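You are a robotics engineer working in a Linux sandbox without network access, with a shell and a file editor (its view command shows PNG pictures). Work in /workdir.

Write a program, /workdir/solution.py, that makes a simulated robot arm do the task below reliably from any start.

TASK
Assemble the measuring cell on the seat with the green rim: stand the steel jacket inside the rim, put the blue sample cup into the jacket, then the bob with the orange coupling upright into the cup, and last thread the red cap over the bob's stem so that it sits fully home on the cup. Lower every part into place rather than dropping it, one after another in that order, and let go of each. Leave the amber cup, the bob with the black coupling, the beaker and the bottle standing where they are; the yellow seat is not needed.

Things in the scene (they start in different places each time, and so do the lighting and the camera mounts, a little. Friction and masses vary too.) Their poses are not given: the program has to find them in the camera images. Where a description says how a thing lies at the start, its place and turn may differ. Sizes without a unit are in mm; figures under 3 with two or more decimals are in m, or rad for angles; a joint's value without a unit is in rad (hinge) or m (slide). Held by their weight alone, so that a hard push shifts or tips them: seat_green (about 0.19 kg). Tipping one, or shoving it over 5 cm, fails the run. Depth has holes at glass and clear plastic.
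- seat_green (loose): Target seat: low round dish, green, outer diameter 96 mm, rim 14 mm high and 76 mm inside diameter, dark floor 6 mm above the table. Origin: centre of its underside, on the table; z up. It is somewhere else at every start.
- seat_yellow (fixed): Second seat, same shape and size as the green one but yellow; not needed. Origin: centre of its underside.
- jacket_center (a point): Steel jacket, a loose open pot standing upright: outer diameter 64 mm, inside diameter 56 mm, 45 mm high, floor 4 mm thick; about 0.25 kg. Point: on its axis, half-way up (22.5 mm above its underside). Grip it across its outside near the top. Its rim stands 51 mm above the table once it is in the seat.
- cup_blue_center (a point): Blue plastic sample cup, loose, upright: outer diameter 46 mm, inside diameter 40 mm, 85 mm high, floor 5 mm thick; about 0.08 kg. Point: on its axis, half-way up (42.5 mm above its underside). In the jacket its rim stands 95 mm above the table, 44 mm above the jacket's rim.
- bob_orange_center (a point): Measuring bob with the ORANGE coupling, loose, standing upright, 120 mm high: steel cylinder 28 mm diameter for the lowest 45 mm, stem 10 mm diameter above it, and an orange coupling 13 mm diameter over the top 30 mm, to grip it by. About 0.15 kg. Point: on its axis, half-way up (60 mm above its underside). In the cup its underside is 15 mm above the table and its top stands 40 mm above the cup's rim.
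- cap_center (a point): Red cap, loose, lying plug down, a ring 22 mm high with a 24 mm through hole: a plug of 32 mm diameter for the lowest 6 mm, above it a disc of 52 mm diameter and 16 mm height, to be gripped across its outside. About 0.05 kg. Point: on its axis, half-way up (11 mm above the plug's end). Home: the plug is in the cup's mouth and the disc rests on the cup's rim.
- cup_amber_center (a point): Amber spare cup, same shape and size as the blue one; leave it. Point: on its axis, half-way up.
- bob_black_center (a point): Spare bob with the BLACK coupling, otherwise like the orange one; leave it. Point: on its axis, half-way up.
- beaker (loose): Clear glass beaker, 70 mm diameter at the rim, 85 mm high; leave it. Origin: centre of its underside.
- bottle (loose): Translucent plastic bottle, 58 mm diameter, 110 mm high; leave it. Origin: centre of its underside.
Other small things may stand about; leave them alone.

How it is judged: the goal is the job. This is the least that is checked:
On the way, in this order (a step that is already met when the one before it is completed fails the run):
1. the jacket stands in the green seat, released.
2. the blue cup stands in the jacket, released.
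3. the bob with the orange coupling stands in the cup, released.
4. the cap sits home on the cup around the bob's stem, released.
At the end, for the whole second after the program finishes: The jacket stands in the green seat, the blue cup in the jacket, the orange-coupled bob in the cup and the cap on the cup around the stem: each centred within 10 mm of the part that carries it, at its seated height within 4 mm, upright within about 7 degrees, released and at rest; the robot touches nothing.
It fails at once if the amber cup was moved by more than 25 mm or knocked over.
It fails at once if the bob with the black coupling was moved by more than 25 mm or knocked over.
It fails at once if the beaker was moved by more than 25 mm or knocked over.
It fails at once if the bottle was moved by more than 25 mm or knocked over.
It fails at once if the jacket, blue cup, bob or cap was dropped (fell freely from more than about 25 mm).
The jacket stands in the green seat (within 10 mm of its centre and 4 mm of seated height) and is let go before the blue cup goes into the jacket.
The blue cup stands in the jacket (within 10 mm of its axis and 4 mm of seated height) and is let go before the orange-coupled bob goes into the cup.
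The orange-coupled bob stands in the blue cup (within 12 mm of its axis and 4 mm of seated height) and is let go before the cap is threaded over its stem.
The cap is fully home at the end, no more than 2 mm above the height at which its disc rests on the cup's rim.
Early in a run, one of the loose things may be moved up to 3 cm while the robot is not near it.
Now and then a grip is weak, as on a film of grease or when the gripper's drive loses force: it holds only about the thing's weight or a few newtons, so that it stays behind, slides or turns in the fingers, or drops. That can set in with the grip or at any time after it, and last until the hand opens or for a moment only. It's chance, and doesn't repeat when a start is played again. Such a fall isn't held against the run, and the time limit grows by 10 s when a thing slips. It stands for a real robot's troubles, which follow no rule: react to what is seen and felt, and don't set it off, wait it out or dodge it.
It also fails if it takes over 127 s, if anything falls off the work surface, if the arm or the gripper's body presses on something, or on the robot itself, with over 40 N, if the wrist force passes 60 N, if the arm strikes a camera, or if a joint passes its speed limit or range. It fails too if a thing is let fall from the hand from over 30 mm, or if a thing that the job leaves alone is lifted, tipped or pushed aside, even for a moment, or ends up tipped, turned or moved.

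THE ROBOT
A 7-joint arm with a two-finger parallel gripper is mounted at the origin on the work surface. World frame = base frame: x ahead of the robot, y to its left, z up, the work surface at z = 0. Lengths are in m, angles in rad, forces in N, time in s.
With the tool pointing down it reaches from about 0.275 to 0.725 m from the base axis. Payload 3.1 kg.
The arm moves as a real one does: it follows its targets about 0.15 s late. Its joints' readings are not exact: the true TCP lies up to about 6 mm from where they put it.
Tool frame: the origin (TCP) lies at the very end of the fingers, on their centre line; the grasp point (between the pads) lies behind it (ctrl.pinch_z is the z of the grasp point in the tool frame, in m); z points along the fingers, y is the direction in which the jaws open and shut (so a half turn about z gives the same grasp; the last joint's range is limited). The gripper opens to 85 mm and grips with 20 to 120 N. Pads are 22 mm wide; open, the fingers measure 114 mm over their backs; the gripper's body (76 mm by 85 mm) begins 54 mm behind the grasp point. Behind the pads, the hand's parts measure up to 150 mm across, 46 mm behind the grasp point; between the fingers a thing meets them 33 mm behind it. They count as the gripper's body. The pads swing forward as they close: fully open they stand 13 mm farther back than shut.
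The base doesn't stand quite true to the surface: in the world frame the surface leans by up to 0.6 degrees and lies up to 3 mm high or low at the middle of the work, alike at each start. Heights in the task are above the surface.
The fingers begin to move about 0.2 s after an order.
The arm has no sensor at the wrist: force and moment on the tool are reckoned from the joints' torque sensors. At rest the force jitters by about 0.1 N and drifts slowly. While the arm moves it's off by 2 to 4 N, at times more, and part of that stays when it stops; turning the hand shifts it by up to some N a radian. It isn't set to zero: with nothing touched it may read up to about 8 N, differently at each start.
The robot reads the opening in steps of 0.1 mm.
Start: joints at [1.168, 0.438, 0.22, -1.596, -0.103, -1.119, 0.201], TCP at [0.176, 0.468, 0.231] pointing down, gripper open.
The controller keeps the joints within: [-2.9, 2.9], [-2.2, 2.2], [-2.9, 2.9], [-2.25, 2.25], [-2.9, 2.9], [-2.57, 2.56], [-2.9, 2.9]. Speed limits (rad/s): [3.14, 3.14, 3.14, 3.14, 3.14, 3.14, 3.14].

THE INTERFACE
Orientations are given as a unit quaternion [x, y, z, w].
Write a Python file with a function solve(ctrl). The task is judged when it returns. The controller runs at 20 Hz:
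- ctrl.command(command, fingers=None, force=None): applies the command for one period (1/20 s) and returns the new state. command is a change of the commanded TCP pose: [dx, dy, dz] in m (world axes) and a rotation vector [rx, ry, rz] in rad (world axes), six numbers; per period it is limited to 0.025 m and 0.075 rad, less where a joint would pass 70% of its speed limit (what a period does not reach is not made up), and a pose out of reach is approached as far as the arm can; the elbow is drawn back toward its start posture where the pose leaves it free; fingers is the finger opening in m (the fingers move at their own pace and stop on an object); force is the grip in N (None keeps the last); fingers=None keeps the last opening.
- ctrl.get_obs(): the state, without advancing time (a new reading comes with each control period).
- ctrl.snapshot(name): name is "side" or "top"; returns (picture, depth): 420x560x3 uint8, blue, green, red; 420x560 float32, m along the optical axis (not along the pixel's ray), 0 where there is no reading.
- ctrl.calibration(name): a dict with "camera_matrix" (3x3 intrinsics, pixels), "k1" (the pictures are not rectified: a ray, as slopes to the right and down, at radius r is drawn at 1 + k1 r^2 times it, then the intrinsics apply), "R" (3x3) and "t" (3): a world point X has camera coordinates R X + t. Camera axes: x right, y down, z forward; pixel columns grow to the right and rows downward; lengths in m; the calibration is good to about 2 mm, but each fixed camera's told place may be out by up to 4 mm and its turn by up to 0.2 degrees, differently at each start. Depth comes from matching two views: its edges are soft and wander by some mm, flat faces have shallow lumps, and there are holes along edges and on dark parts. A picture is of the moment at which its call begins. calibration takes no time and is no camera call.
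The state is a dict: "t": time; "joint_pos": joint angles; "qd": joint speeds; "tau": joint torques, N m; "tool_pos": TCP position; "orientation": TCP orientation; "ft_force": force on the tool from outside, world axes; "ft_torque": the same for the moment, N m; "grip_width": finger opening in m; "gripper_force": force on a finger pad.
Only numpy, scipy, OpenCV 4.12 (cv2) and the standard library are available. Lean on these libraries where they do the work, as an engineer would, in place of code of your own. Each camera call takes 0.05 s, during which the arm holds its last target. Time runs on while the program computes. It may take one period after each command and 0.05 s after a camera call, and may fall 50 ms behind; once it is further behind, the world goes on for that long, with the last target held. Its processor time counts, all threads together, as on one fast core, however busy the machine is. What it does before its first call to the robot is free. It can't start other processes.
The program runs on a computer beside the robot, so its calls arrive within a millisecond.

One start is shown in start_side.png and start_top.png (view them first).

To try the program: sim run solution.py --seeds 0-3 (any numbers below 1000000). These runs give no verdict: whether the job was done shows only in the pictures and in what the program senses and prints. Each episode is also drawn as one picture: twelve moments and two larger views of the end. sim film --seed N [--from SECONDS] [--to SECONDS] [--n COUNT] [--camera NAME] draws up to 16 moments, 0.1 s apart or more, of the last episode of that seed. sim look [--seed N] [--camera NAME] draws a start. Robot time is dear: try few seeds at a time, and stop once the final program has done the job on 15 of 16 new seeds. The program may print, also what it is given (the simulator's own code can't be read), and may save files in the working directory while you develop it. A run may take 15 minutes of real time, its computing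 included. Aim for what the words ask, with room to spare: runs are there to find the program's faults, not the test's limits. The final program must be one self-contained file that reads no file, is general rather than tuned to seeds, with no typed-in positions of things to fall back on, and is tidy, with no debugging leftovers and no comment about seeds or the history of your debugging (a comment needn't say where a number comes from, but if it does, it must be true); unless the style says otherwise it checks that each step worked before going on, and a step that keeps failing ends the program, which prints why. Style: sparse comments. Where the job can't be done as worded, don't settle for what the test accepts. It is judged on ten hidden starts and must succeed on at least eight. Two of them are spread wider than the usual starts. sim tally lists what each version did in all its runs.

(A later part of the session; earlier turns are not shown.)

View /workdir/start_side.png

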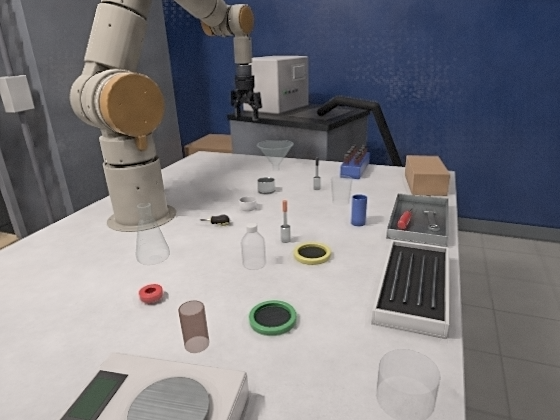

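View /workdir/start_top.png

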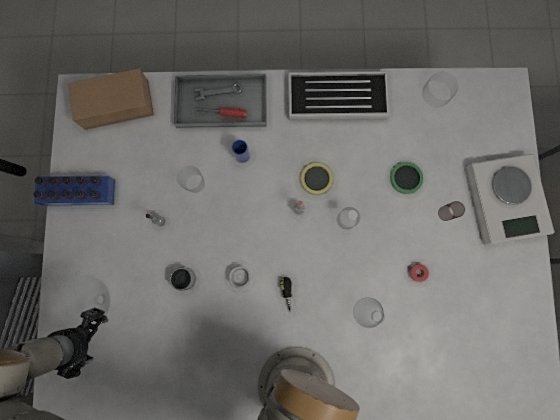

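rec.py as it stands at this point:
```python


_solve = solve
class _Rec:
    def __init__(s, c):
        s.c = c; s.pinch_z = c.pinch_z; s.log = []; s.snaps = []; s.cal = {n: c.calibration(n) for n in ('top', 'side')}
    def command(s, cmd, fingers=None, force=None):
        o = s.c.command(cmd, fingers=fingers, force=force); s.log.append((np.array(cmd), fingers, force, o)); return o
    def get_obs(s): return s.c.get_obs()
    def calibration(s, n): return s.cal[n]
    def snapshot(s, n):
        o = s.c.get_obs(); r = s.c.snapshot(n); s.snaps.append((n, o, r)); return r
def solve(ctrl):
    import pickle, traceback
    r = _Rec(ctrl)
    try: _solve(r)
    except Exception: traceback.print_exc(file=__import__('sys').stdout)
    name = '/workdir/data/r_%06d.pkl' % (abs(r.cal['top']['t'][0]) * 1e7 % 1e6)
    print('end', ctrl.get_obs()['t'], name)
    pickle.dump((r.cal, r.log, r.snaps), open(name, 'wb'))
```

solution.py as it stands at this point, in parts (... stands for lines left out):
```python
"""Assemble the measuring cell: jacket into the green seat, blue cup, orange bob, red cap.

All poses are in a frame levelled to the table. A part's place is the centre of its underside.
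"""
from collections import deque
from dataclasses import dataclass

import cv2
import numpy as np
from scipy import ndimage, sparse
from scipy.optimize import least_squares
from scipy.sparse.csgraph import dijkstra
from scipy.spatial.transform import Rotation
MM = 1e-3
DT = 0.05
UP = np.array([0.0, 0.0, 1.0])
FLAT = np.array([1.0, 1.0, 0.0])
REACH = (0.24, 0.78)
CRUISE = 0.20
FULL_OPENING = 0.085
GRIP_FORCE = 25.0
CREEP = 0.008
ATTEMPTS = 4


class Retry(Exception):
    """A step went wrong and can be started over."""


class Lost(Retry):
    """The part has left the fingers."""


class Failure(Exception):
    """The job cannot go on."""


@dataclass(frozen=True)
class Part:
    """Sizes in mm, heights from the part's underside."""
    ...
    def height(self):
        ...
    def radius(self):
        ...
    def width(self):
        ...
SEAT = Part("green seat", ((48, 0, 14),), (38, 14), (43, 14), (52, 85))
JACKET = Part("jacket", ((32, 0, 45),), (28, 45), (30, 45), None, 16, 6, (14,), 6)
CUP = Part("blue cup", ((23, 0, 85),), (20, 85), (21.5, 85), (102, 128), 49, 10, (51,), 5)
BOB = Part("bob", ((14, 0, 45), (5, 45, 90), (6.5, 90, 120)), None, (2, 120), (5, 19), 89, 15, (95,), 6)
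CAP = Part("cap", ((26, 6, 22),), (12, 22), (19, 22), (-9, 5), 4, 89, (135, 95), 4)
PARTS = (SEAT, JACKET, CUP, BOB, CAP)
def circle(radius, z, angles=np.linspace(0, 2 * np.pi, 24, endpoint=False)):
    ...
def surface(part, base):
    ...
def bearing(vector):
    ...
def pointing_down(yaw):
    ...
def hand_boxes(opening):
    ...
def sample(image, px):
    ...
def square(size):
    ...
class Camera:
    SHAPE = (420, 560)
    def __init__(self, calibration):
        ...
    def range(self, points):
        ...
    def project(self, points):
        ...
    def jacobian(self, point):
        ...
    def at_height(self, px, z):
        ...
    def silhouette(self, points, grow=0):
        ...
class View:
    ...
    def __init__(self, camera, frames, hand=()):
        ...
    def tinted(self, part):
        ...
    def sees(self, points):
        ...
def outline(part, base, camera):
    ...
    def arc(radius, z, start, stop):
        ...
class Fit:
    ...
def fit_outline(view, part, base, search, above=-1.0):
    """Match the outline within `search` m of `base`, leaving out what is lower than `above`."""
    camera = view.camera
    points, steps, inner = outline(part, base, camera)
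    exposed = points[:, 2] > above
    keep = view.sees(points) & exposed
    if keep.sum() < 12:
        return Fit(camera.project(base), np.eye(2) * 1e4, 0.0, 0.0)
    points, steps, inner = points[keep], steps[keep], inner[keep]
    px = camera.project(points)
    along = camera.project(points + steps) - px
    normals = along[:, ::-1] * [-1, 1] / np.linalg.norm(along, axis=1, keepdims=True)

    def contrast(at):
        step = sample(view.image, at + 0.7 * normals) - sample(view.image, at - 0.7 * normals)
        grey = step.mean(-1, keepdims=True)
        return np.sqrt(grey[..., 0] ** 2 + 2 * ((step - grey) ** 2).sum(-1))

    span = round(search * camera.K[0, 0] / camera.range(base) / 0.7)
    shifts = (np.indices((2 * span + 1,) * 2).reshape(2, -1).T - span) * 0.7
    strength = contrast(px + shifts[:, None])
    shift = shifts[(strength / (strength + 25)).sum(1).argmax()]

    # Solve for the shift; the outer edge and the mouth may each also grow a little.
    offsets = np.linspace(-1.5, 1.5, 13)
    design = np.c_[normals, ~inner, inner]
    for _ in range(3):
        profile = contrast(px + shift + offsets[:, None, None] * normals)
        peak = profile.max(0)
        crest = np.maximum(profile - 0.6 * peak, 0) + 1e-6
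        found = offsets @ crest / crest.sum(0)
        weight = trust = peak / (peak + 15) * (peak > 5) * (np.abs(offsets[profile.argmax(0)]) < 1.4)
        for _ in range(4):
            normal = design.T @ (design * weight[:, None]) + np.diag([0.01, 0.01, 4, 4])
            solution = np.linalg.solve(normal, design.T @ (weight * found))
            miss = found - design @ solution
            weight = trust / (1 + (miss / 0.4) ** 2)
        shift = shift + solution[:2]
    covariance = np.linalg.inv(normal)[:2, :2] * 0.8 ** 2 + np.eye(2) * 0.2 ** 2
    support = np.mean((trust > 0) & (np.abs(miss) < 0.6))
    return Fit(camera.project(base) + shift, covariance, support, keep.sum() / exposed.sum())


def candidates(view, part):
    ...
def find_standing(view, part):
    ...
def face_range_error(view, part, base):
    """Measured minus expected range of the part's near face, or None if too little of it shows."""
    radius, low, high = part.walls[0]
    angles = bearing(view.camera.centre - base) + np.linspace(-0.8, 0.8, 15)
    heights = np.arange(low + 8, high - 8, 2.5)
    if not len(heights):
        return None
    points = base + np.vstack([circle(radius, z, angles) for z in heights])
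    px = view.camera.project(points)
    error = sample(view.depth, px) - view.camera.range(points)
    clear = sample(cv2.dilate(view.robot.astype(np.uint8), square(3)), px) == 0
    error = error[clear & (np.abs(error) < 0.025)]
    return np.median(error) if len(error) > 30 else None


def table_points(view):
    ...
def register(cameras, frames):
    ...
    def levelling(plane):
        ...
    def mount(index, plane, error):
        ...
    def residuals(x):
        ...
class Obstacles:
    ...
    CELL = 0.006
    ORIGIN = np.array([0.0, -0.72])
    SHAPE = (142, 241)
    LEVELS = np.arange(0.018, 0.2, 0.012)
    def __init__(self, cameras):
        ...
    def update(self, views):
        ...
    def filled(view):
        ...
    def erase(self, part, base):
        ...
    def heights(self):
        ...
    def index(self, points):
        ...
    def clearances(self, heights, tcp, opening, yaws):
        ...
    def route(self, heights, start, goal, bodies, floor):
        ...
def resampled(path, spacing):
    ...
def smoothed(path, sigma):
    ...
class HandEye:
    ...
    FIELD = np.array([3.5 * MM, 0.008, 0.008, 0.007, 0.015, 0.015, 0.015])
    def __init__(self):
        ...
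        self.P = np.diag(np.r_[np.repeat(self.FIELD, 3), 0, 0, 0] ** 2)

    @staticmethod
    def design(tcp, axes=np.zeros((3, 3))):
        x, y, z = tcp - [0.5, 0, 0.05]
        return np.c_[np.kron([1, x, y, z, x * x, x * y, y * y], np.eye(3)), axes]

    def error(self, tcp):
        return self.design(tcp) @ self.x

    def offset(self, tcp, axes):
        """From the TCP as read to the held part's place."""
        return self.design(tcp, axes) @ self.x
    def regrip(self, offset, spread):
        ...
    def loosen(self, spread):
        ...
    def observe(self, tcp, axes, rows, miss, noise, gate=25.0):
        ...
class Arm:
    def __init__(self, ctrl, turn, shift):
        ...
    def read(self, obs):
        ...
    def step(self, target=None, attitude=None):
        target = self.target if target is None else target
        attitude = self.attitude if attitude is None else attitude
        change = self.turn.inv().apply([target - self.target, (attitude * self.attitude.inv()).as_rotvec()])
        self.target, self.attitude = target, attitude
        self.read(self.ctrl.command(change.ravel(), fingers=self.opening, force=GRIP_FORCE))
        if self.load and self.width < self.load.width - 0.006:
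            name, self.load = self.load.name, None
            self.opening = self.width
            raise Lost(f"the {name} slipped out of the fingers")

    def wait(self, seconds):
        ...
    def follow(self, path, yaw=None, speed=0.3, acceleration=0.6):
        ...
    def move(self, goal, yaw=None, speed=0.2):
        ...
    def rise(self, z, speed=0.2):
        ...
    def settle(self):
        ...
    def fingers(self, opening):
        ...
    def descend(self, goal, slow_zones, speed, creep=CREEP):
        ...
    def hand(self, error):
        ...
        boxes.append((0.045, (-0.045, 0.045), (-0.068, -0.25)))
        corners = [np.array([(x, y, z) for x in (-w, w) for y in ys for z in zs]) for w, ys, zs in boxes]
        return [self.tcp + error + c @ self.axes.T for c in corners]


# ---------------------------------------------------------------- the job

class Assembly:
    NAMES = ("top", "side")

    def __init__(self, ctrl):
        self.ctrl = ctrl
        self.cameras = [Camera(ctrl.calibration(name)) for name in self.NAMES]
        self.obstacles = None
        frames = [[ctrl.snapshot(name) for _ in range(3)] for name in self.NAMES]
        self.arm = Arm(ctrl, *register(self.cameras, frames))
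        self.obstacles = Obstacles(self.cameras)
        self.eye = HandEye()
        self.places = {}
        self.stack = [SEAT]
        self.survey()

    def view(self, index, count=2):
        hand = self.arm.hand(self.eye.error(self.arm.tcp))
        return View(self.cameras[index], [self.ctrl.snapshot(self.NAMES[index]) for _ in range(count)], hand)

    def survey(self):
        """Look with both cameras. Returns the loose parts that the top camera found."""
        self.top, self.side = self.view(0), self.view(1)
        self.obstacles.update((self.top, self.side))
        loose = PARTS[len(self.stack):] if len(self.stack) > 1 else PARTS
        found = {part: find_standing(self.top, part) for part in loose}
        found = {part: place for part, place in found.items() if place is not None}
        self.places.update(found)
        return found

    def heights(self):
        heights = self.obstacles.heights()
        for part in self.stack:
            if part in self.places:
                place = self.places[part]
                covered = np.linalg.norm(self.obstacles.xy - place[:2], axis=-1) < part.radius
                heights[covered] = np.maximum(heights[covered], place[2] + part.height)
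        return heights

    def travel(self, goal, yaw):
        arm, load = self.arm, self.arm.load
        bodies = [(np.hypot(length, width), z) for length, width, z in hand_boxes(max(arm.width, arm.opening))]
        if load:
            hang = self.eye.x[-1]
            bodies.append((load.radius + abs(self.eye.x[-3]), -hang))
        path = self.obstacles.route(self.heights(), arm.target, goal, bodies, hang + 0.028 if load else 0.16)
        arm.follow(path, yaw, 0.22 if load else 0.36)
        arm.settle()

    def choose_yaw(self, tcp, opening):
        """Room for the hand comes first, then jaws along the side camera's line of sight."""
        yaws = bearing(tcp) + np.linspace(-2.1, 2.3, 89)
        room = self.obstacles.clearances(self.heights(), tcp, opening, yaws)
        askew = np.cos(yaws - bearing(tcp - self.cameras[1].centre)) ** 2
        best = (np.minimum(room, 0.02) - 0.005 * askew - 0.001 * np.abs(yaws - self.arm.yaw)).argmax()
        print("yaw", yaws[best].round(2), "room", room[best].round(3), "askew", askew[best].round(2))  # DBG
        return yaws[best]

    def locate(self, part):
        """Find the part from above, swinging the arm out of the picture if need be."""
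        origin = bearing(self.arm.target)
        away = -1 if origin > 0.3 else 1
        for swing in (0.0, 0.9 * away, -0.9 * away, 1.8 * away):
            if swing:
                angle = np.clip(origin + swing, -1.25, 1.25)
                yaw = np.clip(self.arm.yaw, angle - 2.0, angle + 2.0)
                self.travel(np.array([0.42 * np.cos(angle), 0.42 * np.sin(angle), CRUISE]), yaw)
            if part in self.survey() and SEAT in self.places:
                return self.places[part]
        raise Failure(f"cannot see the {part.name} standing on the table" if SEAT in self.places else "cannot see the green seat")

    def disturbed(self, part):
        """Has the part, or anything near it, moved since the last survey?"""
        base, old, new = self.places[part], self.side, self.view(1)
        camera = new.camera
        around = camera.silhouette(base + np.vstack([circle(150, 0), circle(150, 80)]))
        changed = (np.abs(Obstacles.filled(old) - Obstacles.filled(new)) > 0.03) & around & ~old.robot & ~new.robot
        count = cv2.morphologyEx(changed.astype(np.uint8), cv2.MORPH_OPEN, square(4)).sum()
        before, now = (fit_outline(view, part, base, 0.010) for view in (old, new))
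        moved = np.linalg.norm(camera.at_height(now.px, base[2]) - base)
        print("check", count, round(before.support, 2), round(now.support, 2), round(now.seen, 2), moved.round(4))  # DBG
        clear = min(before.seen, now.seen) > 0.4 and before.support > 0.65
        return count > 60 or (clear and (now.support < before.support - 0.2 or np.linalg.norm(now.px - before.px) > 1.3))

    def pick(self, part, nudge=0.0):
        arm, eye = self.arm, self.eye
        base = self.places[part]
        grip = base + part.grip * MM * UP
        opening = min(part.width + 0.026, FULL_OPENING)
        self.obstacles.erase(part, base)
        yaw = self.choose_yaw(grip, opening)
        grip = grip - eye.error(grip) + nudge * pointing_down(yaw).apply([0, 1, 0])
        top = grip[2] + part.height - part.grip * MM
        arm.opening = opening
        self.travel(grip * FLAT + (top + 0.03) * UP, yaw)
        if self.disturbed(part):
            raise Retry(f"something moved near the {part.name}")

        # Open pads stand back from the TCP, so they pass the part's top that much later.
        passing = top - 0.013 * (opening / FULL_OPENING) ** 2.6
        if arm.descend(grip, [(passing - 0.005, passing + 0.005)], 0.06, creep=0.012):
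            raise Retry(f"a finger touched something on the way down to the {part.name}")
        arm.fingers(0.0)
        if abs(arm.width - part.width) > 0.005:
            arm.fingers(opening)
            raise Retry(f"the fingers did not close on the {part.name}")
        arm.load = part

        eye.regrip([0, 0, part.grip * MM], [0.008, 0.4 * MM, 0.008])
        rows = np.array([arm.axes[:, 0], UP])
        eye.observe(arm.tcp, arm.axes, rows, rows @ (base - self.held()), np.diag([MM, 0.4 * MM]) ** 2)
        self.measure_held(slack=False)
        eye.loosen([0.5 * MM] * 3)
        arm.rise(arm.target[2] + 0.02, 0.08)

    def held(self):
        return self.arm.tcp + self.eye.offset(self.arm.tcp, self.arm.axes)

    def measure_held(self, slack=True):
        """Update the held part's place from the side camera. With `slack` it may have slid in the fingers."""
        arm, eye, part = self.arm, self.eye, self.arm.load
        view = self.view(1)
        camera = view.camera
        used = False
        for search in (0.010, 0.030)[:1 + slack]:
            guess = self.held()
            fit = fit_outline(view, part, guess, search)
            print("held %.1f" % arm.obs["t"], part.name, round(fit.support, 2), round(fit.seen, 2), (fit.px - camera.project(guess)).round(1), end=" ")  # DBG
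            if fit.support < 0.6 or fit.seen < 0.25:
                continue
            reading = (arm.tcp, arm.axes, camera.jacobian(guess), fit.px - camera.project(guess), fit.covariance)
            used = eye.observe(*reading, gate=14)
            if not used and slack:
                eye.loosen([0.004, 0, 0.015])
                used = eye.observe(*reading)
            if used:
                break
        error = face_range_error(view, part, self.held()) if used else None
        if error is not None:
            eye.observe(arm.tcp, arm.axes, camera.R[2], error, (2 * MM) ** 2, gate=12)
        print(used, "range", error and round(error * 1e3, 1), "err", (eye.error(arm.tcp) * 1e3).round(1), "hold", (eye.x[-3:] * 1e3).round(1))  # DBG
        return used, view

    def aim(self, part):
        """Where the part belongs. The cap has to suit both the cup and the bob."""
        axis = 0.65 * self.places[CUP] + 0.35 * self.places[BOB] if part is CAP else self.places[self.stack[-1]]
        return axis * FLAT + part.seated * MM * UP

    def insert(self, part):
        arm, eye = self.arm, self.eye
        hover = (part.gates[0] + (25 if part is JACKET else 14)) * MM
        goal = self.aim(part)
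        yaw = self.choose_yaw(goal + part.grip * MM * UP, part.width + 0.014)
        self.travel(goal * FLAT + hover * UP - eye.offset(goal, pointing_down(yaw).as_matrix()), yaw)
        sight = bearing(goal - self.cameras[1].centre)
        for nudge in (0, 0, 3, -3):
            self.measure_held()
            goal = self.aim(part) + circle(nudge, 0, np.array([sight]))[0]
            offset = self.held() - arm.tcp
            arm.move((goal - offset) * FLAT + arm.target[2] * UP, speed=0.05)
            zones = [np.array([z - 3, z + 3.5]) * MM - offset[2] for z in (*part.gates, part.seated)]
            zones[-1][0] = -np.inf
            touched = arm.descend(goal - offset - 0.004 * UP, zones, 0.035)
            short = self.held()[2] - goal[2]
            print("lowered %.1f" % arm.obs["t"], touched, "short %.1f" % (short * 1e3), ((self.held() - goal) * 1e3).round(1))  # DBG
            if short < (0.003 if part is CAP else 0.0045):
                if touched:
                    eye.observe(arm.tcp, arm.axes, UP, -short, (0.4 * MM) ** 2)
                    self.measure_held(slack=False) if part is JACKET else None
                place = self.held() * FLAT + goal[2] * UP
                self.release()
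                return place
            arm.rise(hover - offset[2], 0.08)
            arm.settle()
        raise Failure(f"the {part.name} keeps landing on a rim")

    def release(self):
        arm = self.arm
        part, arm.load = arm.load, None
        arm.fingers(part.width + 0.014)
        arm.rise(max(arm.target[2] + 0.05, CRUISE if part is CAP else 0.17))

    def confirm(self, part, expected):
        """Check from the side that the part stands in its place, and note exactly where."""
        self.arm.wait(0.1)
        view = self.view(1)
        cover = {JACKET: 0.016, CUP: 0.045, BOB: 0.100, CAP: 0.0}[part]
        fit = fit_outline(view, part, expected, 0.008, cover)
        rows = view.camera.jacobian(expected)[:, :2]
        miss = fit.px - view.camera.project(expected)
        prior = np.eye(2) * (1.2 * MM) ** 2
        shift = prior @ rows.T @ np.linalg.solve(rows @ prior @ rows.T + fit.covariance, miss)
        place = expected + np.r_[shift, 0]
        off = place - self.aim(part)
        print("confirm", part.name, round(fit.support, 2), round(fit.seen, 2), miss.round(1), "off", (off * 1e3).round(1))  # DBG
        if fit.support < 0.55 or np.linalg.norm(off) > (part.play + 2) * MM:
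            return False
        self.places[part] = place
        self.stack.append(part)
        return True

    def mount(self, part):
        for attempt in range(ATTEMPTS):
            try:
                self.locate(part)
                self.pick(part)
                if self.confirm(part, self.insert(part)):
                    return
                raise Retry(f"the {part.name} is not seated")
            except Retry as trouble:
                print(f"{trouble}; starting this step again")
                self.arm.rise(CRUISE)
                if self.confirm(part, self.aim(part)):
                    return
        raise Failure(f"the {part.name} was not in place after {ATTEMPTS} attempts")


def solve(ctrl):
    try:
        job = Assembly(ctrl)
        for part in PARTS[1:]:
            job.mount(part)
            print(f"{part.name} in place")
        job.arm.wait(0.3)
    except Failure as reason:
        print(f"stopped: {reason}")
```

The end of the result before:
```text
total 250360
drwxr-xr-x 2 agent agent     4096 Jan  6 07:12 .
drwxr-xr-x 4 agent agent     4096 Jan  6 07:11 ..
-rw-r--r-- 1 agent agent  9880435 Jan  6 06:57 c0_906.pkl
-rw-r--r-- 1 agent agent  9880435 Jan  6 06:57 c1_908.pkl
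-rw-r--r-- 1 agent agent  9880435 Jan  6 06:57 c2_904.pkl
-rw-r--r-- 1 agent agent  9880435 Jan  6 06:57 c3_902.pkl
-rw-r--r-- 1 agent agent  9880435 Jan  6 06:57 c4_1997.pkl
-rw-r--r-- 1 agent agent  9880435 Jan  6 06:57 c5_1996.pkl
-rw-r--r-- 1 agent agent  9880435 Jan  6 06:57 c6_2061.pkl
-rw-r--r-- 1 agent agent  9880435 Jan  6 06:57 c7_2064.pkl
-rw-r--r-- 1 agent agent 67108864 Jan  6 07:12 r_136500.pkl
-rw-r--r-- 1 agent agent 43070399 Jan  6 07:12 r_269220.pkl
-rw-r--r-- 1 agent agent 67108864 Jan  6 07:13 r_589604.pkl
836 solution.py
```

```bash
cd /workdir; rm data/r_*; python3 - <<'E'
s=open('rec.py').read()
s=s.replace("""    pickle.dump((r.cal, r.log, r.snaps), open(name, 'wb'))""","""    sn = [(n, o, (cv2.imencode('.png', f[0])[1], cv2.imencode('.png', np.clip(f[1] * 5000, 0, 65535).astype('u2'))[1])) for n, o, f in r.snaps[:95]]
    pickle.dump((r.cal, r.log, sn), open(name, 'wb'))""")
open('rec.py','w').write(s)

s=open('solution.py').read()
def rep(a,b):
    global s
    assert s.count(a)==1,a
    s=s.replace(a,b)
rep("""    covariance = np.linalg.inv(normal)[:2, :2] * 0.8 ** 2 + np.eye(2) * 0.2 ** 2
""","""    covariance = np.linalg.inv(normal)[:2, :2] * 0.8 ** 2 + np.eye(2) * 0.2 ** 2
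    if part is BOB:     # a thin rod's place along its length shows poorly
        along = camera.jacobian(base)[:, 2] * 0.004
        covariance += np.outer(along, along)
""")
rep("""    angles = bearing(view.camera.centre - base) + np.linspace(-0.8, 0.8, 15)
    heights = np.arange(low + 8, high - 8, 2.5)
    if not len(heights):
        return None
""","""    across = radius * MM * view.camera.K[0, 0] / view.camera.range(base)
    heights = np.arange(low + 8, high - 8, 2.5)
    if across < 8 or not len(heights):
        return None
    angles = bearing(view.camera.centre - base) + np.linspace(-1, 1, 15) * np.arcsin(1 - 4 / across)
""")
a=s.index("class Assembly:")
s=s[:a]+'''class Assembly:
    NAMES = ("top", "side")

    def __init__(self, ctrl):
        self.ctrl = ctrl
        self.cameras = [Camera(ctrl.calibration(name)) for name in self.NAMES]
        frames = [[ctrl.snapshot(name) for _ in range(3)] for name in self.NAMES]
        self.arm = Arm(ctrl, *register(self.cameras, frames))
        self.obstacles = Obstacles(self.cameras)
        self.eye = HandEye()
        self.places = {}
        self.stack = [SEAT]
        self.reference = None
        self.finger_touches = 0

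    def held(self):
        return self.arm.tcp + self.eye.offset(self.arm.tcp, self.arm.axes)

    def view(self, index, hide_load=False):
        hidden = self.arm.hand(self.eye.error(self.arm.tcp))
        if hide_load and self.arm.load:
            hidden.append(self.held() + surface(self.arm.load, np.zeros(3)) * [1.3, 1.3, 1.2] - 0.008 * UP)
        return View(self.cameras[index], [self.ctrl.snapshot(self.NAMES[index]) for _ in range(2)], hidden)

    def survey(self):
        """Look with both cameras. Returns the loose parts that the top camera found."""
        top, self.reference = self.view(0, True), self.view(1, True)
        self.obstacles.update((top, self.reference))
        loose = PARTS[len(self.stack):] if len(self.stack) > 1 else PARTS
        found = {part: find_standing(top, part) for part in loose if part is not self.arm.load}
        found = {part: place for part, place in found.items() if place is not None}
        self.places.update(found)
        return found

    def swing(self, angle):
        goal = np.array([0.42 * np.cos(angle), 0.42 * np.sin(angle), CRUISE])
        self.travel(goal, np.clip(self.arm.yaw, angle - 2.0, angle + 2.0))

    def locate(self, *parts):
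        """Find the parts from above, swinging the arm out of the picture if need be."""
        missing = set(parts) - set(self.survey())
        for turn in (0.9, -0.9, 1.6):
            if not missing:
                return
            part = min(missing, key=PARTS.index)
            angle = bearing(self.places.get(part, self.arm.target))
            self.swing(np.clip(angle + (turn if angle < 0.3 else -turn), -1.25, 1.25))
            missing -= set(self.survey())
        if missing:
            raise Failure(f"cannot see the {missing.pop().name} standing on the table")

    def disturbed(self, *parts):
        """Does the side camera show that one of the parts, or anything else, has moved since the survey?"""
        old, new = self.reference, self.view(1, True)
        ground = new.camera.at_height(np.moveaxis(np.indices(Camera.SHAPE)[::-1, ::2, ::2], 0, -1), 0.04)
        watched = (np.hypot(ground[..., 0], ground[..., 1]) < REACH[1] + 0.1) & (ground[..., 0] > 0.18)
        watched = cv2.resize(watched.astype(np.uint8), Camera.SHAPE[::-1]) & ~old.robot & ~new.robot
        changed = watched & (np.abs(Obstacles.filled(old) - Obstacles.filled(new)) > 0.03)
        moved = cv2.morphologyEx(changed, cv2.MORPH_OPEN, square(3)).sum() > 40
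        print("check %.1f" % self.arm.obs["t"], cv2.morphologyEx(changed, cv2.MORPH_OPEN, square(3)).sum(), end=" ")  # DBG
        old.robot = new.robot = old.robot | new.robot
        for part in parts:
            before, now = (fit_outline(view, part, self.places[part], 0.004) for view in (old, new))
            print(part.name, round(before.support, 2), round(now.support, 2), round(now.seen, 2), (now.px - before.px).round(1), end=" ")  # DBG
            if now.seen > 0.25:
                shift = now.px - before.px
                moved |= now.support < before.support - 0.2 or shift @ np.linalg.solve(now.covariance + before.covariance, shift) > 16
        print(moved)  # DBG
        return moved

    def heights(self):
        heights = self.obstacles.heights()
        for part in self.stack:
            if part in self.places:
                place = self.places[part]
                covered = np.linalg.norm(self.obstacles.xy - place[:2], axis=-1) < part.radius
                heights[covered] = np.maximum(heights[covered], place[2] + part.height)
        return heights

    def travel(self, goal, yaw):
        """Loads are carried low and gently, so that they come to little harm if they slip."""
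        arm, load = self.arm, self.arm.load
        bodies = [(np.hypot(length, width), z) for length, width, z in hand_boxes(max(arm.width, arm.opening))]
        floor, speed = 0.16, 0.36
        if load:
            aside, _, hang = self.eye.hold
            bodies.append((load.radius + abs(aside), -hang))
            floor, speed = hang + 0.028, 0.17
        arm.follow(self.obstacles.route(self.heights(), arm.target, goal, bodies, floor), yaw, speed)
        arm.settle()

    def choose_yaw(self, tcp, opening, own_radius):
        """Room for the hand comes first, then jaws along the side camera's line of sight."""
        yaws = bearing(tcp) + np.linspace(-2.1, 2.3, 89)
        others = np.linalg.norm(self.obstacles.xy - tcp[:2], axis=-1) > own_radius
        room = self.obstacles.clearances(self.heights() * others, tcp, opening, yaws)
        askew = np.cos(yaws - bearing(tcp - self.cameras[1].centre)) ** 2
        best = (np.minimum(room, 0.018) - 0.006 * askew - 0.001 * np.abs(yaws - self.arm.yaw)).argmax()
        print("yaw", yaws[best].round(2), "room", room[best].round(3), "askew", askew[best].round(2))  # DBG
        return yaws[best]

    def measure_held(self, may_have_slid=True):
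        """Update the held part's place from the side camera. False if it is plainly not as it was gripped."""
        arm, eye, part = self.arm, self.eye, self.arm.load
        view = self.view(1)
        camera, guess = view.camera, self.held()
        fit = fit_outline(view, part, guess, 0.010)
        if may_have_slid and fit.seen > 0.2:
            lower = [fit_outline(view, part, guess - drop * UP, 0.010) for drop in (0.014, 0.028)]
            fit = max([fit, *lower], key=lambda f: f.support + 0.06 * (f is fit))
        miss = fit.px - camera.project(guess)
        print("held %.1f" % arm.obs["t"], part.name, round(fit.support, 2), round(fit.seen, 2), miss.round(1), "grip %.1f %.1f" % (arm.width * 1e3, arm.obs["gripper_force"]), end=" ")  # DBG
        if fit.seen < 0.2 or fit.support < 0.62:
            print("unused")  # DBG
            return fit.seen < 0.3 or fit.support > 0.5
        reading = (arm.tcp, arm.axes, camera.jacobian(guess), miss, fit.covariance)
        if not eye.observe(*reading, gate=14) and may_have_slid:
            print("SLID", end=" ")  # DBG
            eye.loosen([0.004, 0, 0.015])
            eye.observe(*reading, gate=np.inf)
        error = face_range_error(view, part, self.held())
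        if error is not None:
            eye.observe(arm.tcp, arm.axes, camera.R[2], error, (2 * MM) ** 2, gate=12)
        print("range", error and round(error * 1e3, 1), "err", (eye.error(arm.tcp) * 1e3).round(1), "hold", (eye.hold * 1e3).round(1))  # DBG
        return True

    def pick(self, part):
        arm, eye = self.arm, self.eye
        base = self.places[part]
        grip = base + part.grip * MM * UP
        opening = min(part.width + 0.026, FULL_OPENING)
        yaw = self.choose_yaw(grip, opening, part.radius + 0.012)
        nudge = (0, 5, -5)[self.finger_touches % 3] * MM
        grip = grip - eye.error(grip) + nudge * pointing_down(yaw).apply([0, 1, 0])
        overlap = part.height - part.grip * MM
        arm.opening = opening
        self.obstacles.erase(part, base)
        self.travel(grip + (overlap + 0.03) * UP, yaw)
        if self.disturbed(*((JACKET, SEAT) if part is JACKET else (part,))):
            raise Retry("something on the table has moved")

        # Open pads stand back from the TCP, so they pass the part's top that much later.
        passing = grip[2] + overlap - 0.013 * (opening / FULL_OPENING) ** 2.6
        if arm.descend(grip, [(passing - 0.005, passing + 0.005)], 0.06, creep=0.012):
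            self.finger_touches += 1
            raise Retry(f"a finger touched something on the way down to the {part.name}")
        arm.fingers(0.0)
        if abs(arm.width - part.width) > 0.005:
            arm.fingers(opening)
            raise Retry(f"the fingers did not close on the {part.name}")
        arm.load, self.finger_touches = part, 0

        # Closing centres the part between the pads but leaves it where it stood along them.
        eye.regrip([0, 0, part.grip * MM], [0.008, 0.4 * MM, 0.008])
        rows = np.array([arm.axes[:, 0], UP])
        eye.observe(arm.tcp, arm.axes, rows, rows @ (base - self.held()), np.diag([MM, 0.4 * MM]) ** 2)
        self.measure_held(may_have_slid=False)
        eye.loosen([0.5 * MM] * 3)

        hang = eye.hold[2]
        arm.rise(arm.target[2] + overlap + 0.003, 0.07)
        arm.wait(0.25)
        if self.measure_held() and eye.hold[2] > hang + 0.006:
            self.set_down(base)
            raise Retry(f"the {part.name} slid in the fingers")

    def set_down(self, place):
        """Put the load back on the table, not trusting how it hangs."""
        arm = self.arm
        goal = place - self.eye.offset(place, arm.axes)
        if np.linalg.norm((goal - arm.target) * FLAT) > 0.01:
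            self.travel(goal + 0.035 * UP, np.clip(arm.yaw, bearing(goal) - 2.1, bearing(goal) + 2.3))
        arm.descend(goal - 0.008 * UP, [], 0.012, creep=0.012)
        self.release()

    def release(self):
        arm = self.arm
        part, arm.load = arm.load, None
        arm.fingers(part.width + 0.014)
        arm.rise(CRUISE)

    def aim(self, part):
        """Where the part belongs. The cap has to suit both the cup and the bob."""
        if part is CAP:
            axis = 0.6 * self.places[CUP] + 0.4 * self.places[BOB]
        else:
            axis = self.places[self.stack[-1]]
        return axis * FLAT + part.seated * MM * UP

    def carry(self, part, hover):
        for _ in range(ATTEMPTS):
            goal = self.aim(part)
            yaw = self.choose_yaw(goal + part.grip * MM * UP, part.width + 0.014, SEAT.radius + 0.006)
            self.travel(goal * FLAT + hover * UP - self.eye.offset(goal, pointing_down(yaw).as_matrix()), yaw)
            if part is not JACKET or not self.seat_moved():
                return
            print("the seat has moved; finding it again")
            self.locate(SEAT)

    def seat_moved(self):
        views = self.reference, self.view(1, True)
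        views[0].robot = views[1].robot = views[0].robot | views[1].robot
        before, now = (fit_outline(view, SEAT, self.places[SEAT], 0.004) for view in views)
        print("seat", round(before.support, 2), round(now.support, 2), round(now.seen, 2), (now.px - before.px).round(1))  # DBG
        return now.seen > 0.2 and (now.support < before.support - 0.2 or np.linalg.norm(now.px - before.px) > 1.5)

    def insert(self, part):
        """Lower the part until it rests at its seated height, let go, and return its place."""
        arm, eye = self.arm, self.eye
        hover = (part.gates[0] + (25 if part is JACKET else 14)) * MM
        self.carry(part, hover)
        sight = bearing(self.aim(part) - self.cameras[1].centre)
        for nudge in (0, 3, -3):
            if not self.measure_held():
                break
            goal = self.aim(part) + circle(nudge, 0, np.array([sight]))[0]
            offset = self.held() - arm.tcp
            arm.rise(part.gates[0] * MM + 0.006 - offset[2], 0.05)
            arm.move((goal - offset) * FLAT + arm.target[2] * UP, speed=0.05)
            zones = [np.array([z - 3, z + 4]) * MM - offset[2] for z in (*part.gates, part.seated)]
            zones[-1][0] = -np.inf
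            touched = arm.descend(goal - offset - 0.005 * UP, zones, 0.035)
            short = self.held()[2] - goal[2]
            print("lowered %.1f" % arm.obs["t"], touched, ((self.held() - goal) * 1e3).round(1))  # DBG
            if short < (0.003 if part is CAP else 0.0045):
                if touched:
                    eye.observe(arm.tcp, arm.axes, UP, -short, (0.4 * MM) ** 2)
                place = self.held() * FLAT + goal[2] * UP
                self.release()
                return place
            print(f"the {part.name} stopped {short / MM:.0f} mm short of its seat")
            arm.rise(hover - offset[2] + (short if part is JACKET else 0), 0.06)
            arm.settle()
        self.set_down(self.places[part])
        raise Retry(f"the {part.name} would not go in as it was held")

    def confirm(self, part, expected, spread):
        """Check with the cameras that the part stands in its place, and note exactly where."""
        self.arm.wait(0.1)
        cover = {JACKET: 0.016, CUP: 0.045, BOB: 0.100, CAP: 0.0}[part]
        place, covariance, agreed = expected, np.diag([spread, spread, 0]) ** 2, False
        for view in (self.view(1), self.view(0)):
            fit = fit_outline(view, part, expected, 0.008, cover)
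            rows, miss = view.camera.jacobian(place), fit.px - view.camera.project(place)
            weight = np.linalg.inv(rows @ covariance @ rows.T + fit.covariance)
            print("confirm", part.name, round(fit.support, 2), round(fit.seen, 2), miss.round(1), (miss @ weight @ miss).round(1), end=" ")  # DBG
            if fit.seen > 0.5 and fit.support > 0.58 and miss @ weight @ miss < 14:
                gain = covariance @ rows.T @ weight
                place, covariance, agreed = place + gain @ miss, covariance - gain @ rows @ covariance, True
        print("off", ((place - self.aim(part)) * 1e3).round(1))  # DBG
        if not agreed or np.linalg.norm(place - self.aim(part)) > (part.play + 2) * MM:
            return False
        self.places[part] = place
        self.stack.append(part)
        return True

    def mount(self, part):
        for _ in range(ATTEMPTS):
            self.locate(*((JACKET, SEAT) if part is JACKET else (part,)))
            try:
                self.pick(part)
                if self.confirm(part, self.insert(part), 1.5 * MM):
                    return
                raise Retry(f"the {part.name} is not seen in its place")
            except Retry as trouble:
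                print(f"{trouble}; starting this step again")
            self.arm.rise(CRUISE)
            if np.linalg.norm((self.arm.tcp - self.aim(part)) * FLAT) < 0.04:
                self.swing(bearing(self.arm.target) + 0.9)
                if self.confirm(part, self.aim(part), part.play * MM / 2):
                    return
        raise Failure(f"the {part.name} was not in place after {ATTEMPTS} attempts")


def solve(ctrl):
    try:
        job = Assembly(ctrl)
        for part in PARTS[1:]:
            job.mount(part)
            print(f"{part.name} in place")
        job.arm.wait(0.3)
    except Failure as reason:
        print(f"stopped: {reason}")
'''
rep("""    def error(self, tcp):""","""    @property
    def hold(self):
        return self.x[-3:]

    def error(self, tcp):""")
rep("""            self.opening = self.width
""","")
rep("""class Lost(Retry):
    \"\"\"The part has left the fingers.\"\"\"


""","")
rep("raise Lost(","raise Retry(")
rep("        old.robot = new.robot = old.robot | new.robot\n","        old, new = copy(old), copy(new)\n        old.robot = new.robot = old.robot | new.robot\n")
rep("views = self.reference, self.view(1, True)","views = copy(self.reference), self.view(1, True)")
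rep("from dataclasses","from copy import copy\nfrom dataclasses")
open('solution.py','w').write(s)
E
cat solution.py rec.py > dev.py; time sim run dev.py --seeds 0,3,4,5
```

```text
seed 0: ran (77.94 s, 1.24 s of it while the program computed)
  peaks (forces smoothed over 0.04 s; joint_speed as a share of its limit): {'wrist_N': 20.41, 'joint_speed': 0.33}
  printed:
    yaw 0.51 room 0.034 askew 0.01
    check 3.5 0 jacket 0.89 0.83 0.8 [0.  0.1] green seat 0.72 0.77 1.0 [ 0. -0.] False
    held 6.3 jacket 0.91 0.52 [ 0.1 -0.2] grip 64.3 28.5 range None err [-0.6  0.8 -0.1] hold [-0.4 -0.  16.3]
    held 7.2 jacket 0.89 0.52 [ 0.1 -0.2] grip 64.3 28.1 range None err [-0.8  1.2 -0.1] hold [-0.2 -0.  16.2]
    yaw 0.5 room 0.05 askew 0.0
    seat 0.66 0.34 0.55 [ 2.7 -0.8]
    the seat has moved; finding it again
    yaw 0.52 room 0.05 askew 0.0
    seat 0.66 0.75 0.55 [ 0.1 -0. ]
    held 22.3 jacket 0.8 0.46 [ 2.6 -0.5] grip 64.3 28.2 range 1.9 err [ 2.1  3.8 -0.5] hold [ 1.3 -0.1 16.4]
    lowered 25.2 True [0.7 0.5 1.1]
    confirm jacket 0.63 1.0 [0.  0.2] 0.2 confirm jacket 0.76 0.37 [0.4 0.2] 1.0 off [0.6 0.6 0. ]
    jacket in place
    yaw -1.29 room 0.018 askew 0.88
    check 32.4 0 blue cup 0.94 0.94 1.0 [-0.1 -0. ] False
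    held 35.3 blue cup 1.0 0.38 [0.2 0.3] grip 45.9 26.8 range 1.4 err [ 1.2  3.6 -0.6] hold [ 0.5 -0.  48. ]
    held 36.4 blue cup 1.0 0.39 [0.1 0.1] grip 45.9 25.8 range 1.2 err [ 1.2  3.6 -0.6] hold [ 0.4 -0.  48.2]
    yaw -2.52 room 0.05 askew 0.01
    held 38.5 blue cup 0.91 0.46 [0.5 1.6] grip 45.9 25.8 range 1.2 err [ 2.5  4.  -1.9] hold [-0.4 -0.2 49.8]
    lowered 42.1 True [ 0.1 -0.2 -2. ]
    confirm blue cup 0.78 1.0 [ 0.  -0.3] 0.2 confirm blue cup 0.71 0.18 [ 0.1 -0.6] 0.7 off [ 0.3 -0.3  0. ]
    blue cup in place
    yaw -2.45 room 0.05 askew 0.05
    check 49.2 0 bob 0.88 0.84 1.0 [-0.   0.3] False
    held 52.0 bob 0.88 0.63 [-0.2 -0.5] grip 12.1 27.0 range None err [ 0.7  2.2 -0.3] hold [ 0.2  0.  88.5]
    held 52.9 bob 0.93 0.65 [ 0.  -0.3] grip 12.1 26.7 range None err [ 0.7  2.2 -0.5] hold [ 0.1  0.  88.5]
    yaw -2.52 room 0.05 askew 0.01
    held 55.4 bob 0.89 0.65 [-0.1 -0.2] grip 12.1 26.7 range None err [ 2.8  3.2 -1.7] hold [ 0.1  0.  88.5]
    lowered 60.0 True [ 0.6  0.5 -0.4]
    confirm bob 0.8 1.0 [-0.3  2.4] 2.1 confirm bob 0.0 0.0 [-0.3 -0.2] 0.0 off [ 0.2 -0.4  0. ]
    bob in place
    yaw -2.35 room 0.05 askew 0.17
    check 63.6 9 cap 0.91 0.86 0.73 [ 0.1 -0.1] False
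    held 66.2 cap 0.93 0.17 [ 0.4 -0.4] grip 51.5 26.4 unused
    held 66.9 cap 1.0 0.16 [ 0.5 -0.5] grip 51.5 26.2 unused
    yaw -2.52 room 0.05 askew 0.01
    held 69.4 cap 0.96 0.27 [ 0.1 -0.4] grip 51.5 26.2 range None err [ 2.7  3.3 -1. ] hold [0.4 0.1 4.2]
    lowered 73.7 True [ 0.1 -0.5  0. ]
    confirm cap 0.88 1.0 [-0.1 -0.1] 0.1 confirm cap 0.0 0.0 [ 0.1 -0.1] 0.0 off [-0.2 -0.3  0. ]
    cap in place
    end 75.5417 /workdir/data/r_269220.pkl
seed 3: ran (68.63 s, 1.27 s of it while the program computed)
  peaks (forces smoothed over 0.04 s; joint_speed as a share of its limit): {'wrist_N': 17.01, 'joint_speed': 0.36}
  printed:
    yaw 0.46 room 0.022 askew 0.0
    check 4.5 0 jacket 0.81 0.81 0.67 [ 0. -0.] green seat 0.89 0.9 1.0 [ 0.1 -0. ] False
    held 7.3 jacket 0.91 0.42 [ 0.  -0.5] grip 63.2 29.5 range None err [-0.9  1.7 -0.2] hold [-0.3 -0.  17. ]
    held 8.2 jacket 0.93 0.45 [-0.  -0.3] grip 63.2 28.3 range None err [-1.1  2.2 -0.2] hold [-0.3 -0.1 16.8]
    yaw 0.59 room 0.05 askew 0.01
    seat 0.95 0.96 0.6 [0.1 0. ]
    held 10.7 jacket 0.82 0.51 [0.5 0.6] grip 63.2 28.3 range -1.1 err [ 0.6  2.  -1.1] hold [-0.6 -0.1 16.7]
    lowered 14.0 True [ 0.1 -0.1 -1.4]
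    confirm jacket 0.79 1.0 [0.6 0.1] 0.9 confirm jacket 0.0 0.0 [0.1 0.4] 0.0 off [ 2.1 -0.6  0. ]
    jacket in place
    yaw 0.56 room 0.019 askew 0.06
    check 18.9 0 blue cup 0.97 0.97 1.0 [ 0. -0.] False
    held 21.9 blue cup 1.0 0.35 [-0.1  0.4] grip 44.5 26.2 range None err [-0.4  0.8 -0.6] hold [-0.1  0.  50.2]
    held 22.9 blue cup 1.0 0.37 [0. 0.] grip 44.5 26.1 range None err [-0.4  0.7 -0.6] hold [-0.1  0.  50.3]
    yaw 0.59 room 0.05 askew 0.01
    held 27.9 blue cup 0.99 0.51 [1.8 0. ] grip 44.5 26.1 range 2.2 err [ 2.1  2.3 -0.4] hold [ 2.7 -0.1 50.9]
    lowered 31.8 True [-0.  -0.3 -2.3]
    confirm blue cup 0.88 1.0 [-0.1 -0.2] 0.3 confirm blue cup 0.0 0.0 [ 0.1 -0.2] 0.0 off [ 0.  -0.6  0. ]
    blue cup in place
    yaw 0.44 room 0.05 askew 0.01
    check 35.6 0 bob 0.9 0.91 1.0 [ 0.  -0.1] False
    held 38.4 bob 0.91 0.65 [-0.  -0.3] grip 12.1 26.8 range None err [ 0.9  2.7 -0.3] hold [-0.3 -0.  90.1]
    held 39.3 bob 0.9 0.67 [ 0.1 -0.4] grip 12.1 26.6 range None err [ 1.   2.8 -0.5] hold [-0.2 -0.  90.1]
    yaw 0.59 room 0.05 askew 0.01
    held 42.1 bob 0.9 0.69 [ 0.2 -0.3] grip 12.1 26.7 range None err [ 2.9  2.  -0.7] hold [ 0.  -0.  90.1]
    lowered 46.9 True [-0.1 -0.5 -0.6]
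    confirm bob 0.94 1.0 [-0.1  1. ] 0.5 confirm bob 0.0 0.0 [-0.2 -0.1] 0.0 off [-0.3 -1.   0. ]
    bob in place
    yaw 0.31 room 0.015 askew 0.0
    check 51.3 0 cap 0.91 0.99 0.78 [0. 0.] False
    held 53.9 cap 1.0 0.34 [-0.2 -0.1] grip 50.0 26.3 range None err [-1.5  1.2 -0.8] hold [-1.5 -0.   5.5]
    held 54.7 cap 1.0 0.35 [-0.  -0.2] grip 50.0 26.1 range None err [-1.5  1.4 -0.9] hold [-1.6 -0.1  5.4]
    yaw 0.59 room 0.05 askew 0.01
    held 60.1 cap 0.97 0.36 [ 0.1 -0.3] grip 50.0 26.1 range None err [ 2.9  2.  -0.2] hold [-1.5 -0.1  5.2]
    lowered 64.4 True [-0.1 -0.2 -0.1]
    confirm cap 0.88 1.0 [ 0.1 -0. ] 0.0 confirm cap 0.0 0.0 [0.1 0. ] 0.0 off [ 0.  -0.1  0. ]
    cap in place
    end 66.2833 /workdir/data/r_218965.pkl
seed 4: ran (71.95 s, 1.2 s of it while the program computed)
  peaks (forces smoothed over 0.04 s; joint_speed as a share of its limit): {'wrist_N': 11.98, 'joint_speed': 0.55}
  printed:
    yaw 0.22 room 0.021 askew 0.0
    check 4.5 9 jacket 0.91 0.9 0.83 [0. 0.] green seat 0.9 0.9 1.0 [-0. -0.] False
    held 7.3 jacket 0.97 0.57 [ 0.6 -0.9] grip 64.1 29.4 range None err [-0.8  4.4 -0.6] hold [ 0.5 -0.  18.6]
    held 8.3 jacket 0.91 0.55 [ 0.2 -0.4] grip 64.1 28.7 range None err [-1.   5.2 -0.6] hold [ 0.8 -0.1 18.3]
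    yaw 0.28 room 0.05 askew 0.01
    seat 0.98 0.96 0.56 [-0.   0.1]
    held 13.4 jacket 0.79 0.44 [0.9 0.6] grip 64.1 28.7 range 2.6 err [ 0.   5.6 -2. ] hold [ 1.3 -0.2 18.9]
    lowered 16.5 True [-0.3 -0.  -1.6]
    confirm jacket 0.74 1.0 [ 0.4 -0. ] 0.3 confirm jacket 0.0 0.0 [0.1 0.2] 0.0 off [ 0.8 -0.7  0. ]
    jacket in place
    yaw -0.52 room 0.018 askew 0.7
    check 23.6 0 blue cup 0.9 0.9 1.0 [-0.  -0.1] False
    held 26.6 blue cup 0.94 0.35 [-0.2  0.5] grip 45.5 26.7 range 1.8 err [-0.5  3.6 -0.7] hold [ 0.6  0.  48.2]
    held 27.6 blue cup 0.96 0.37 [0.1 0.1] grip 45.5 25.7 range 1.9 err [-0.4  3.7 -0.8] hold [ 0.4 -0.  48.4]
    yaw 0.28 room 0.05 askew 0.01
    held 30.2 blue cup 0.93 0.49 [0.5 0.8] grip 45.5 25.8 range 2.8 err [ 0.   4.8 -2.3] hold [ 1.  -0.  48.6]
    lowered 33.6 True [-0.1  0.3 -1.3]
    confirm blue cup 0.86 1.0 [ 0.3 -0.5] 1.2 confirm blue cup 0.0 0.0 [0.5 0. ] 0.0 off [0.1 1.3 0. ]
    blue cup in place
    yaw 0.28 room 0.05 askew 0.01
    check 37.9 0 bob 0.0 0.0 0.0 [0. 0.] False
    held 40.7 bob 0.71 0.67 [-0.3 -0.2] grip 12.1 26.9 range None err [-2.1  3.6 -0. ] hold [-0.1  0.  88.2]
    held 41.6 bob 0.85 0.66 [-0.4 -0.3] grip 12.1 26.9 range None err [-2.1  3.6 -0.2] hold [-0.6  0.  88.2]
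    yaw 0.28 room 0.05 askew 0.01
    held 45.8 bob 0.9 0.66 [ 1.1 -0.5] grip 12.1 26.9 range None err [ 1.4  4.6 -1.6] hold [ 0.7 -0.  88. ]
    lowered 50.5 True [ 0.7 -0.  -0. ]
    confirm bob 0.8 1.0 [-0.2 -0.9] 0.4 confirm bob 0.0 0.0 [ 0.  -0.1] 0.0 off [0.3 0.  0. ]
    bob in place
    yaw 0.5 room 0.027 askew 0.01
    check 57.9 0 cap 1.0 1.0 0.49 [-0. -0.] False
    held 60.5 cap 1.0 0.18 [-0.3 -0.4] grip 50.1 26.5 unused
    held 61.3 cap 1.0 0.19 [-0.2 -0.5] grip 50.1 26.3 unused
    yaw 0.43 room 0.05 askew 0.0
    held 63.5 cap 1.0 0.32 [ 0.2 -0.3] grip 50.1 26.3 range None err [ 1.3  4.6 -1.4] hold [-0.5 -0.   4.1]
    lowered 67.8 True [ 0.2 -0.3  0.3]
    confirm cap 0.92 1.0 [-0.1 -0.1] 0.0 confirm cap 0.0 0.0 [ 0.  -0.1] 0.0 off [-0.1 -0.   0. ]
    cap in place
    end 69.625 /workdir/data/r_359300.pkl
seed 5: ran (87.25 s, 1.35 s of it while the program computed)
  peaks (forces smoothed over 0.04 s; joint_speed as a share of its limit): {'wrist_N': 16.65, 'joint_speed': 0.55}
  printed:
    yaw 1.28 room 0.018 askew 0.6
    check 3.2 561 jacket 0.97 0.97 1.0 [ 0. -0.] green seat 0.95 0.93 1.0 [ 0. -0.] True
    something on the table has moved; starting this step again
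    yaw 1.28 room 0.018 askew 0.6
    check 9.2 0 jacket 0.98 0.98 0.83 [ 0. -0.] green seat 0.98 0.92 1.0 [ 0. -0.] False
    held 11.9 jacket 1.0 0.26 [-0.1 -0.5] grip 62.7 29.1 range 5.9 err [-3.2  0.9 -0. ] hold [-0.1 -0.  16. ]
    the jacket slipped out of the fingers; starting this step again
    yaw 1.04 room 0.019 askew 0.35
    check 18.6 0 jacket 0.97 0.96 0.97 [ 0. -0.] green seat 0.96 0.93 1.0 [0. 0.] False
    held 21.4 jacket 1.0 0.21 [ 0.7 -0.3] grip 64.1 29.0 range 4.3 err [-3.3  1.6  0. ] hold [ 0.5 -0.  15.9]
    held 22.4 jacket 1.0 0.23 [ 0.5 -0.3] grip 64.1 28.3 range 0.6 err [-3.1  1.4  0. ] hold [ 1.1  0.  15.8]
    yaw 0.77 room 0.05 askew 0.01
    seat 0.98 0.98 0.57 [0. 0.]
    held 27.5 jacket 0.74 0.38 [2.9 0.4] grip 64.1 28.3 range 1.0 err [ 2.5  2.8 -1.4] hold [ 2.7  0.  16.5]
    lowered 30.5 True [ 0.1 -0.2 -1.3]
    confirm jacket 0.77 1.0 [ 0.  -0.2] 0.2 confirm jacket 0.77 0.44 [-0.2  0.2] 0.6 off [ 0.3 -0.3  0. ]
    jacket in place
    yaw -0.79 room 0.018 askew 0.83
    check 35.5 0 blue cup 0.97 0.98 1.0 [ 0. -0.] False
    held 38.4 blue cup 0.92 0.38 [0.7 0.2] grip 45.5 25.9 range 1.8 err [ 3.3  2.7 -0.9] hold [-0.  -0.  51.3]
    held 39.5 blue cup 0.98 0.39 [0.2 0.2] grip 45.5 25.7 range 1.9 err [ 3.4  2.9 -1. ] hold [-0.  -0.1 51.5]
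    yaw 0.57 room 0.05 askew 0.01
    held 42.5 blue cup 0.93 0.49 [0.9 0.4] grip 45.5 25.7 range 1.7 err [ 4.2  4.  -1.8] hold [ 1.  -0.1 52.1]
    lowered 46.0 True [ 0.7 -1.2 -1.9]
    confirm blue cup 0.86 1.0 [ 0.  -0.4] 0.7 confirm blue cup 0.88 0.3 [-0.1 -0. ] 0.0 off [ 0.7 -0.8  0. ]
    blue cup in place
    yaw 0.29 room 0.05 askew 0.0
    check 51.1 0 bob 0.79 0.8 1.0 [ 0. -0.] False
    held 54.0 bob 0.86 0.65 [-0.3  0.3] grip 12.1 26.3 range None err [-3.   1.9  0.1] hold [-0.3 -0.  87.3]
    held 54.9 bob 0.81 0.65 [ 0.1 -0.4] grip 12.1 26.1 range None err [-2.9  2.1 -0.1] hold [-0.2 -0.  87.3]
    yaw 0.57 room 0.05 askew 0.01
    held 61.0 bob 0.95 0.65 [-0.8 -0.3] grip 12.1 26.0 range None err [ 4.7  3.4 -1.3] hold [-1.3 -0.  87.1]
    lowered 65.5 True [ 0.2 -0.6 -0.2]
    confirm bob 0.83 1.0 [-0.1 -0.8] 0.2 confirm bob 0.0 0.0 [ 0.1 -0. ] 0.0 off [ 0.1 -0.4  0. ]
    bob in place
    yaw 0.26 room 0.045 askew 0.01
    check 70.1 0 cap 0.97 0.98 0.68 [ 0. -0.] False
    held 72.7 cap 1.0 0.25 [-0.  -0.4] grip 50.0 27.0 range None err [-0.9  3.7 -0.1] hold [-0.1 -0.   2.7]
    held 73.5 cap 1.0 0.26 [ 0.1 -0.4] grip 50.0 26.7 range None err [-1.1  4.2 -0.2] hold [ 0.  -0.1  2.5]
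    yaw 0.57 room 0.05 askew 0.01
    held 79.0 cap 1.0 0.3 [-0.9 -0.3] grip 50.0 26.8 range None err [ 3.8  3.  -0.5] hold [-0.9 -0.1  2.3]
    lowered 82.9 True [ 0.  -0.4  0.8]
    confirm cap 0.9 1.0 [ 0.1 -0. ] 0.0 confirm cap 0.71 0.21 [ 0.  -0.4] 0.5 off [0.  0.1 0. ]
    cap in place
    end 84.75 /workdir/data/r_257470.pkl
seed 0 drawn, picture: /workdir/pics/film_18_0.png
seed 3 drawn, picture: /workdir/pics/film_18_3.png
seed 4 drawn, picture: /workdir/pics/film_18_4.png
seed 5 drawn, picture: /workdir/pics/film_18_5.png
4 run

real	2m12.983s
user	0m0.032s
sys	0m0.005s
```

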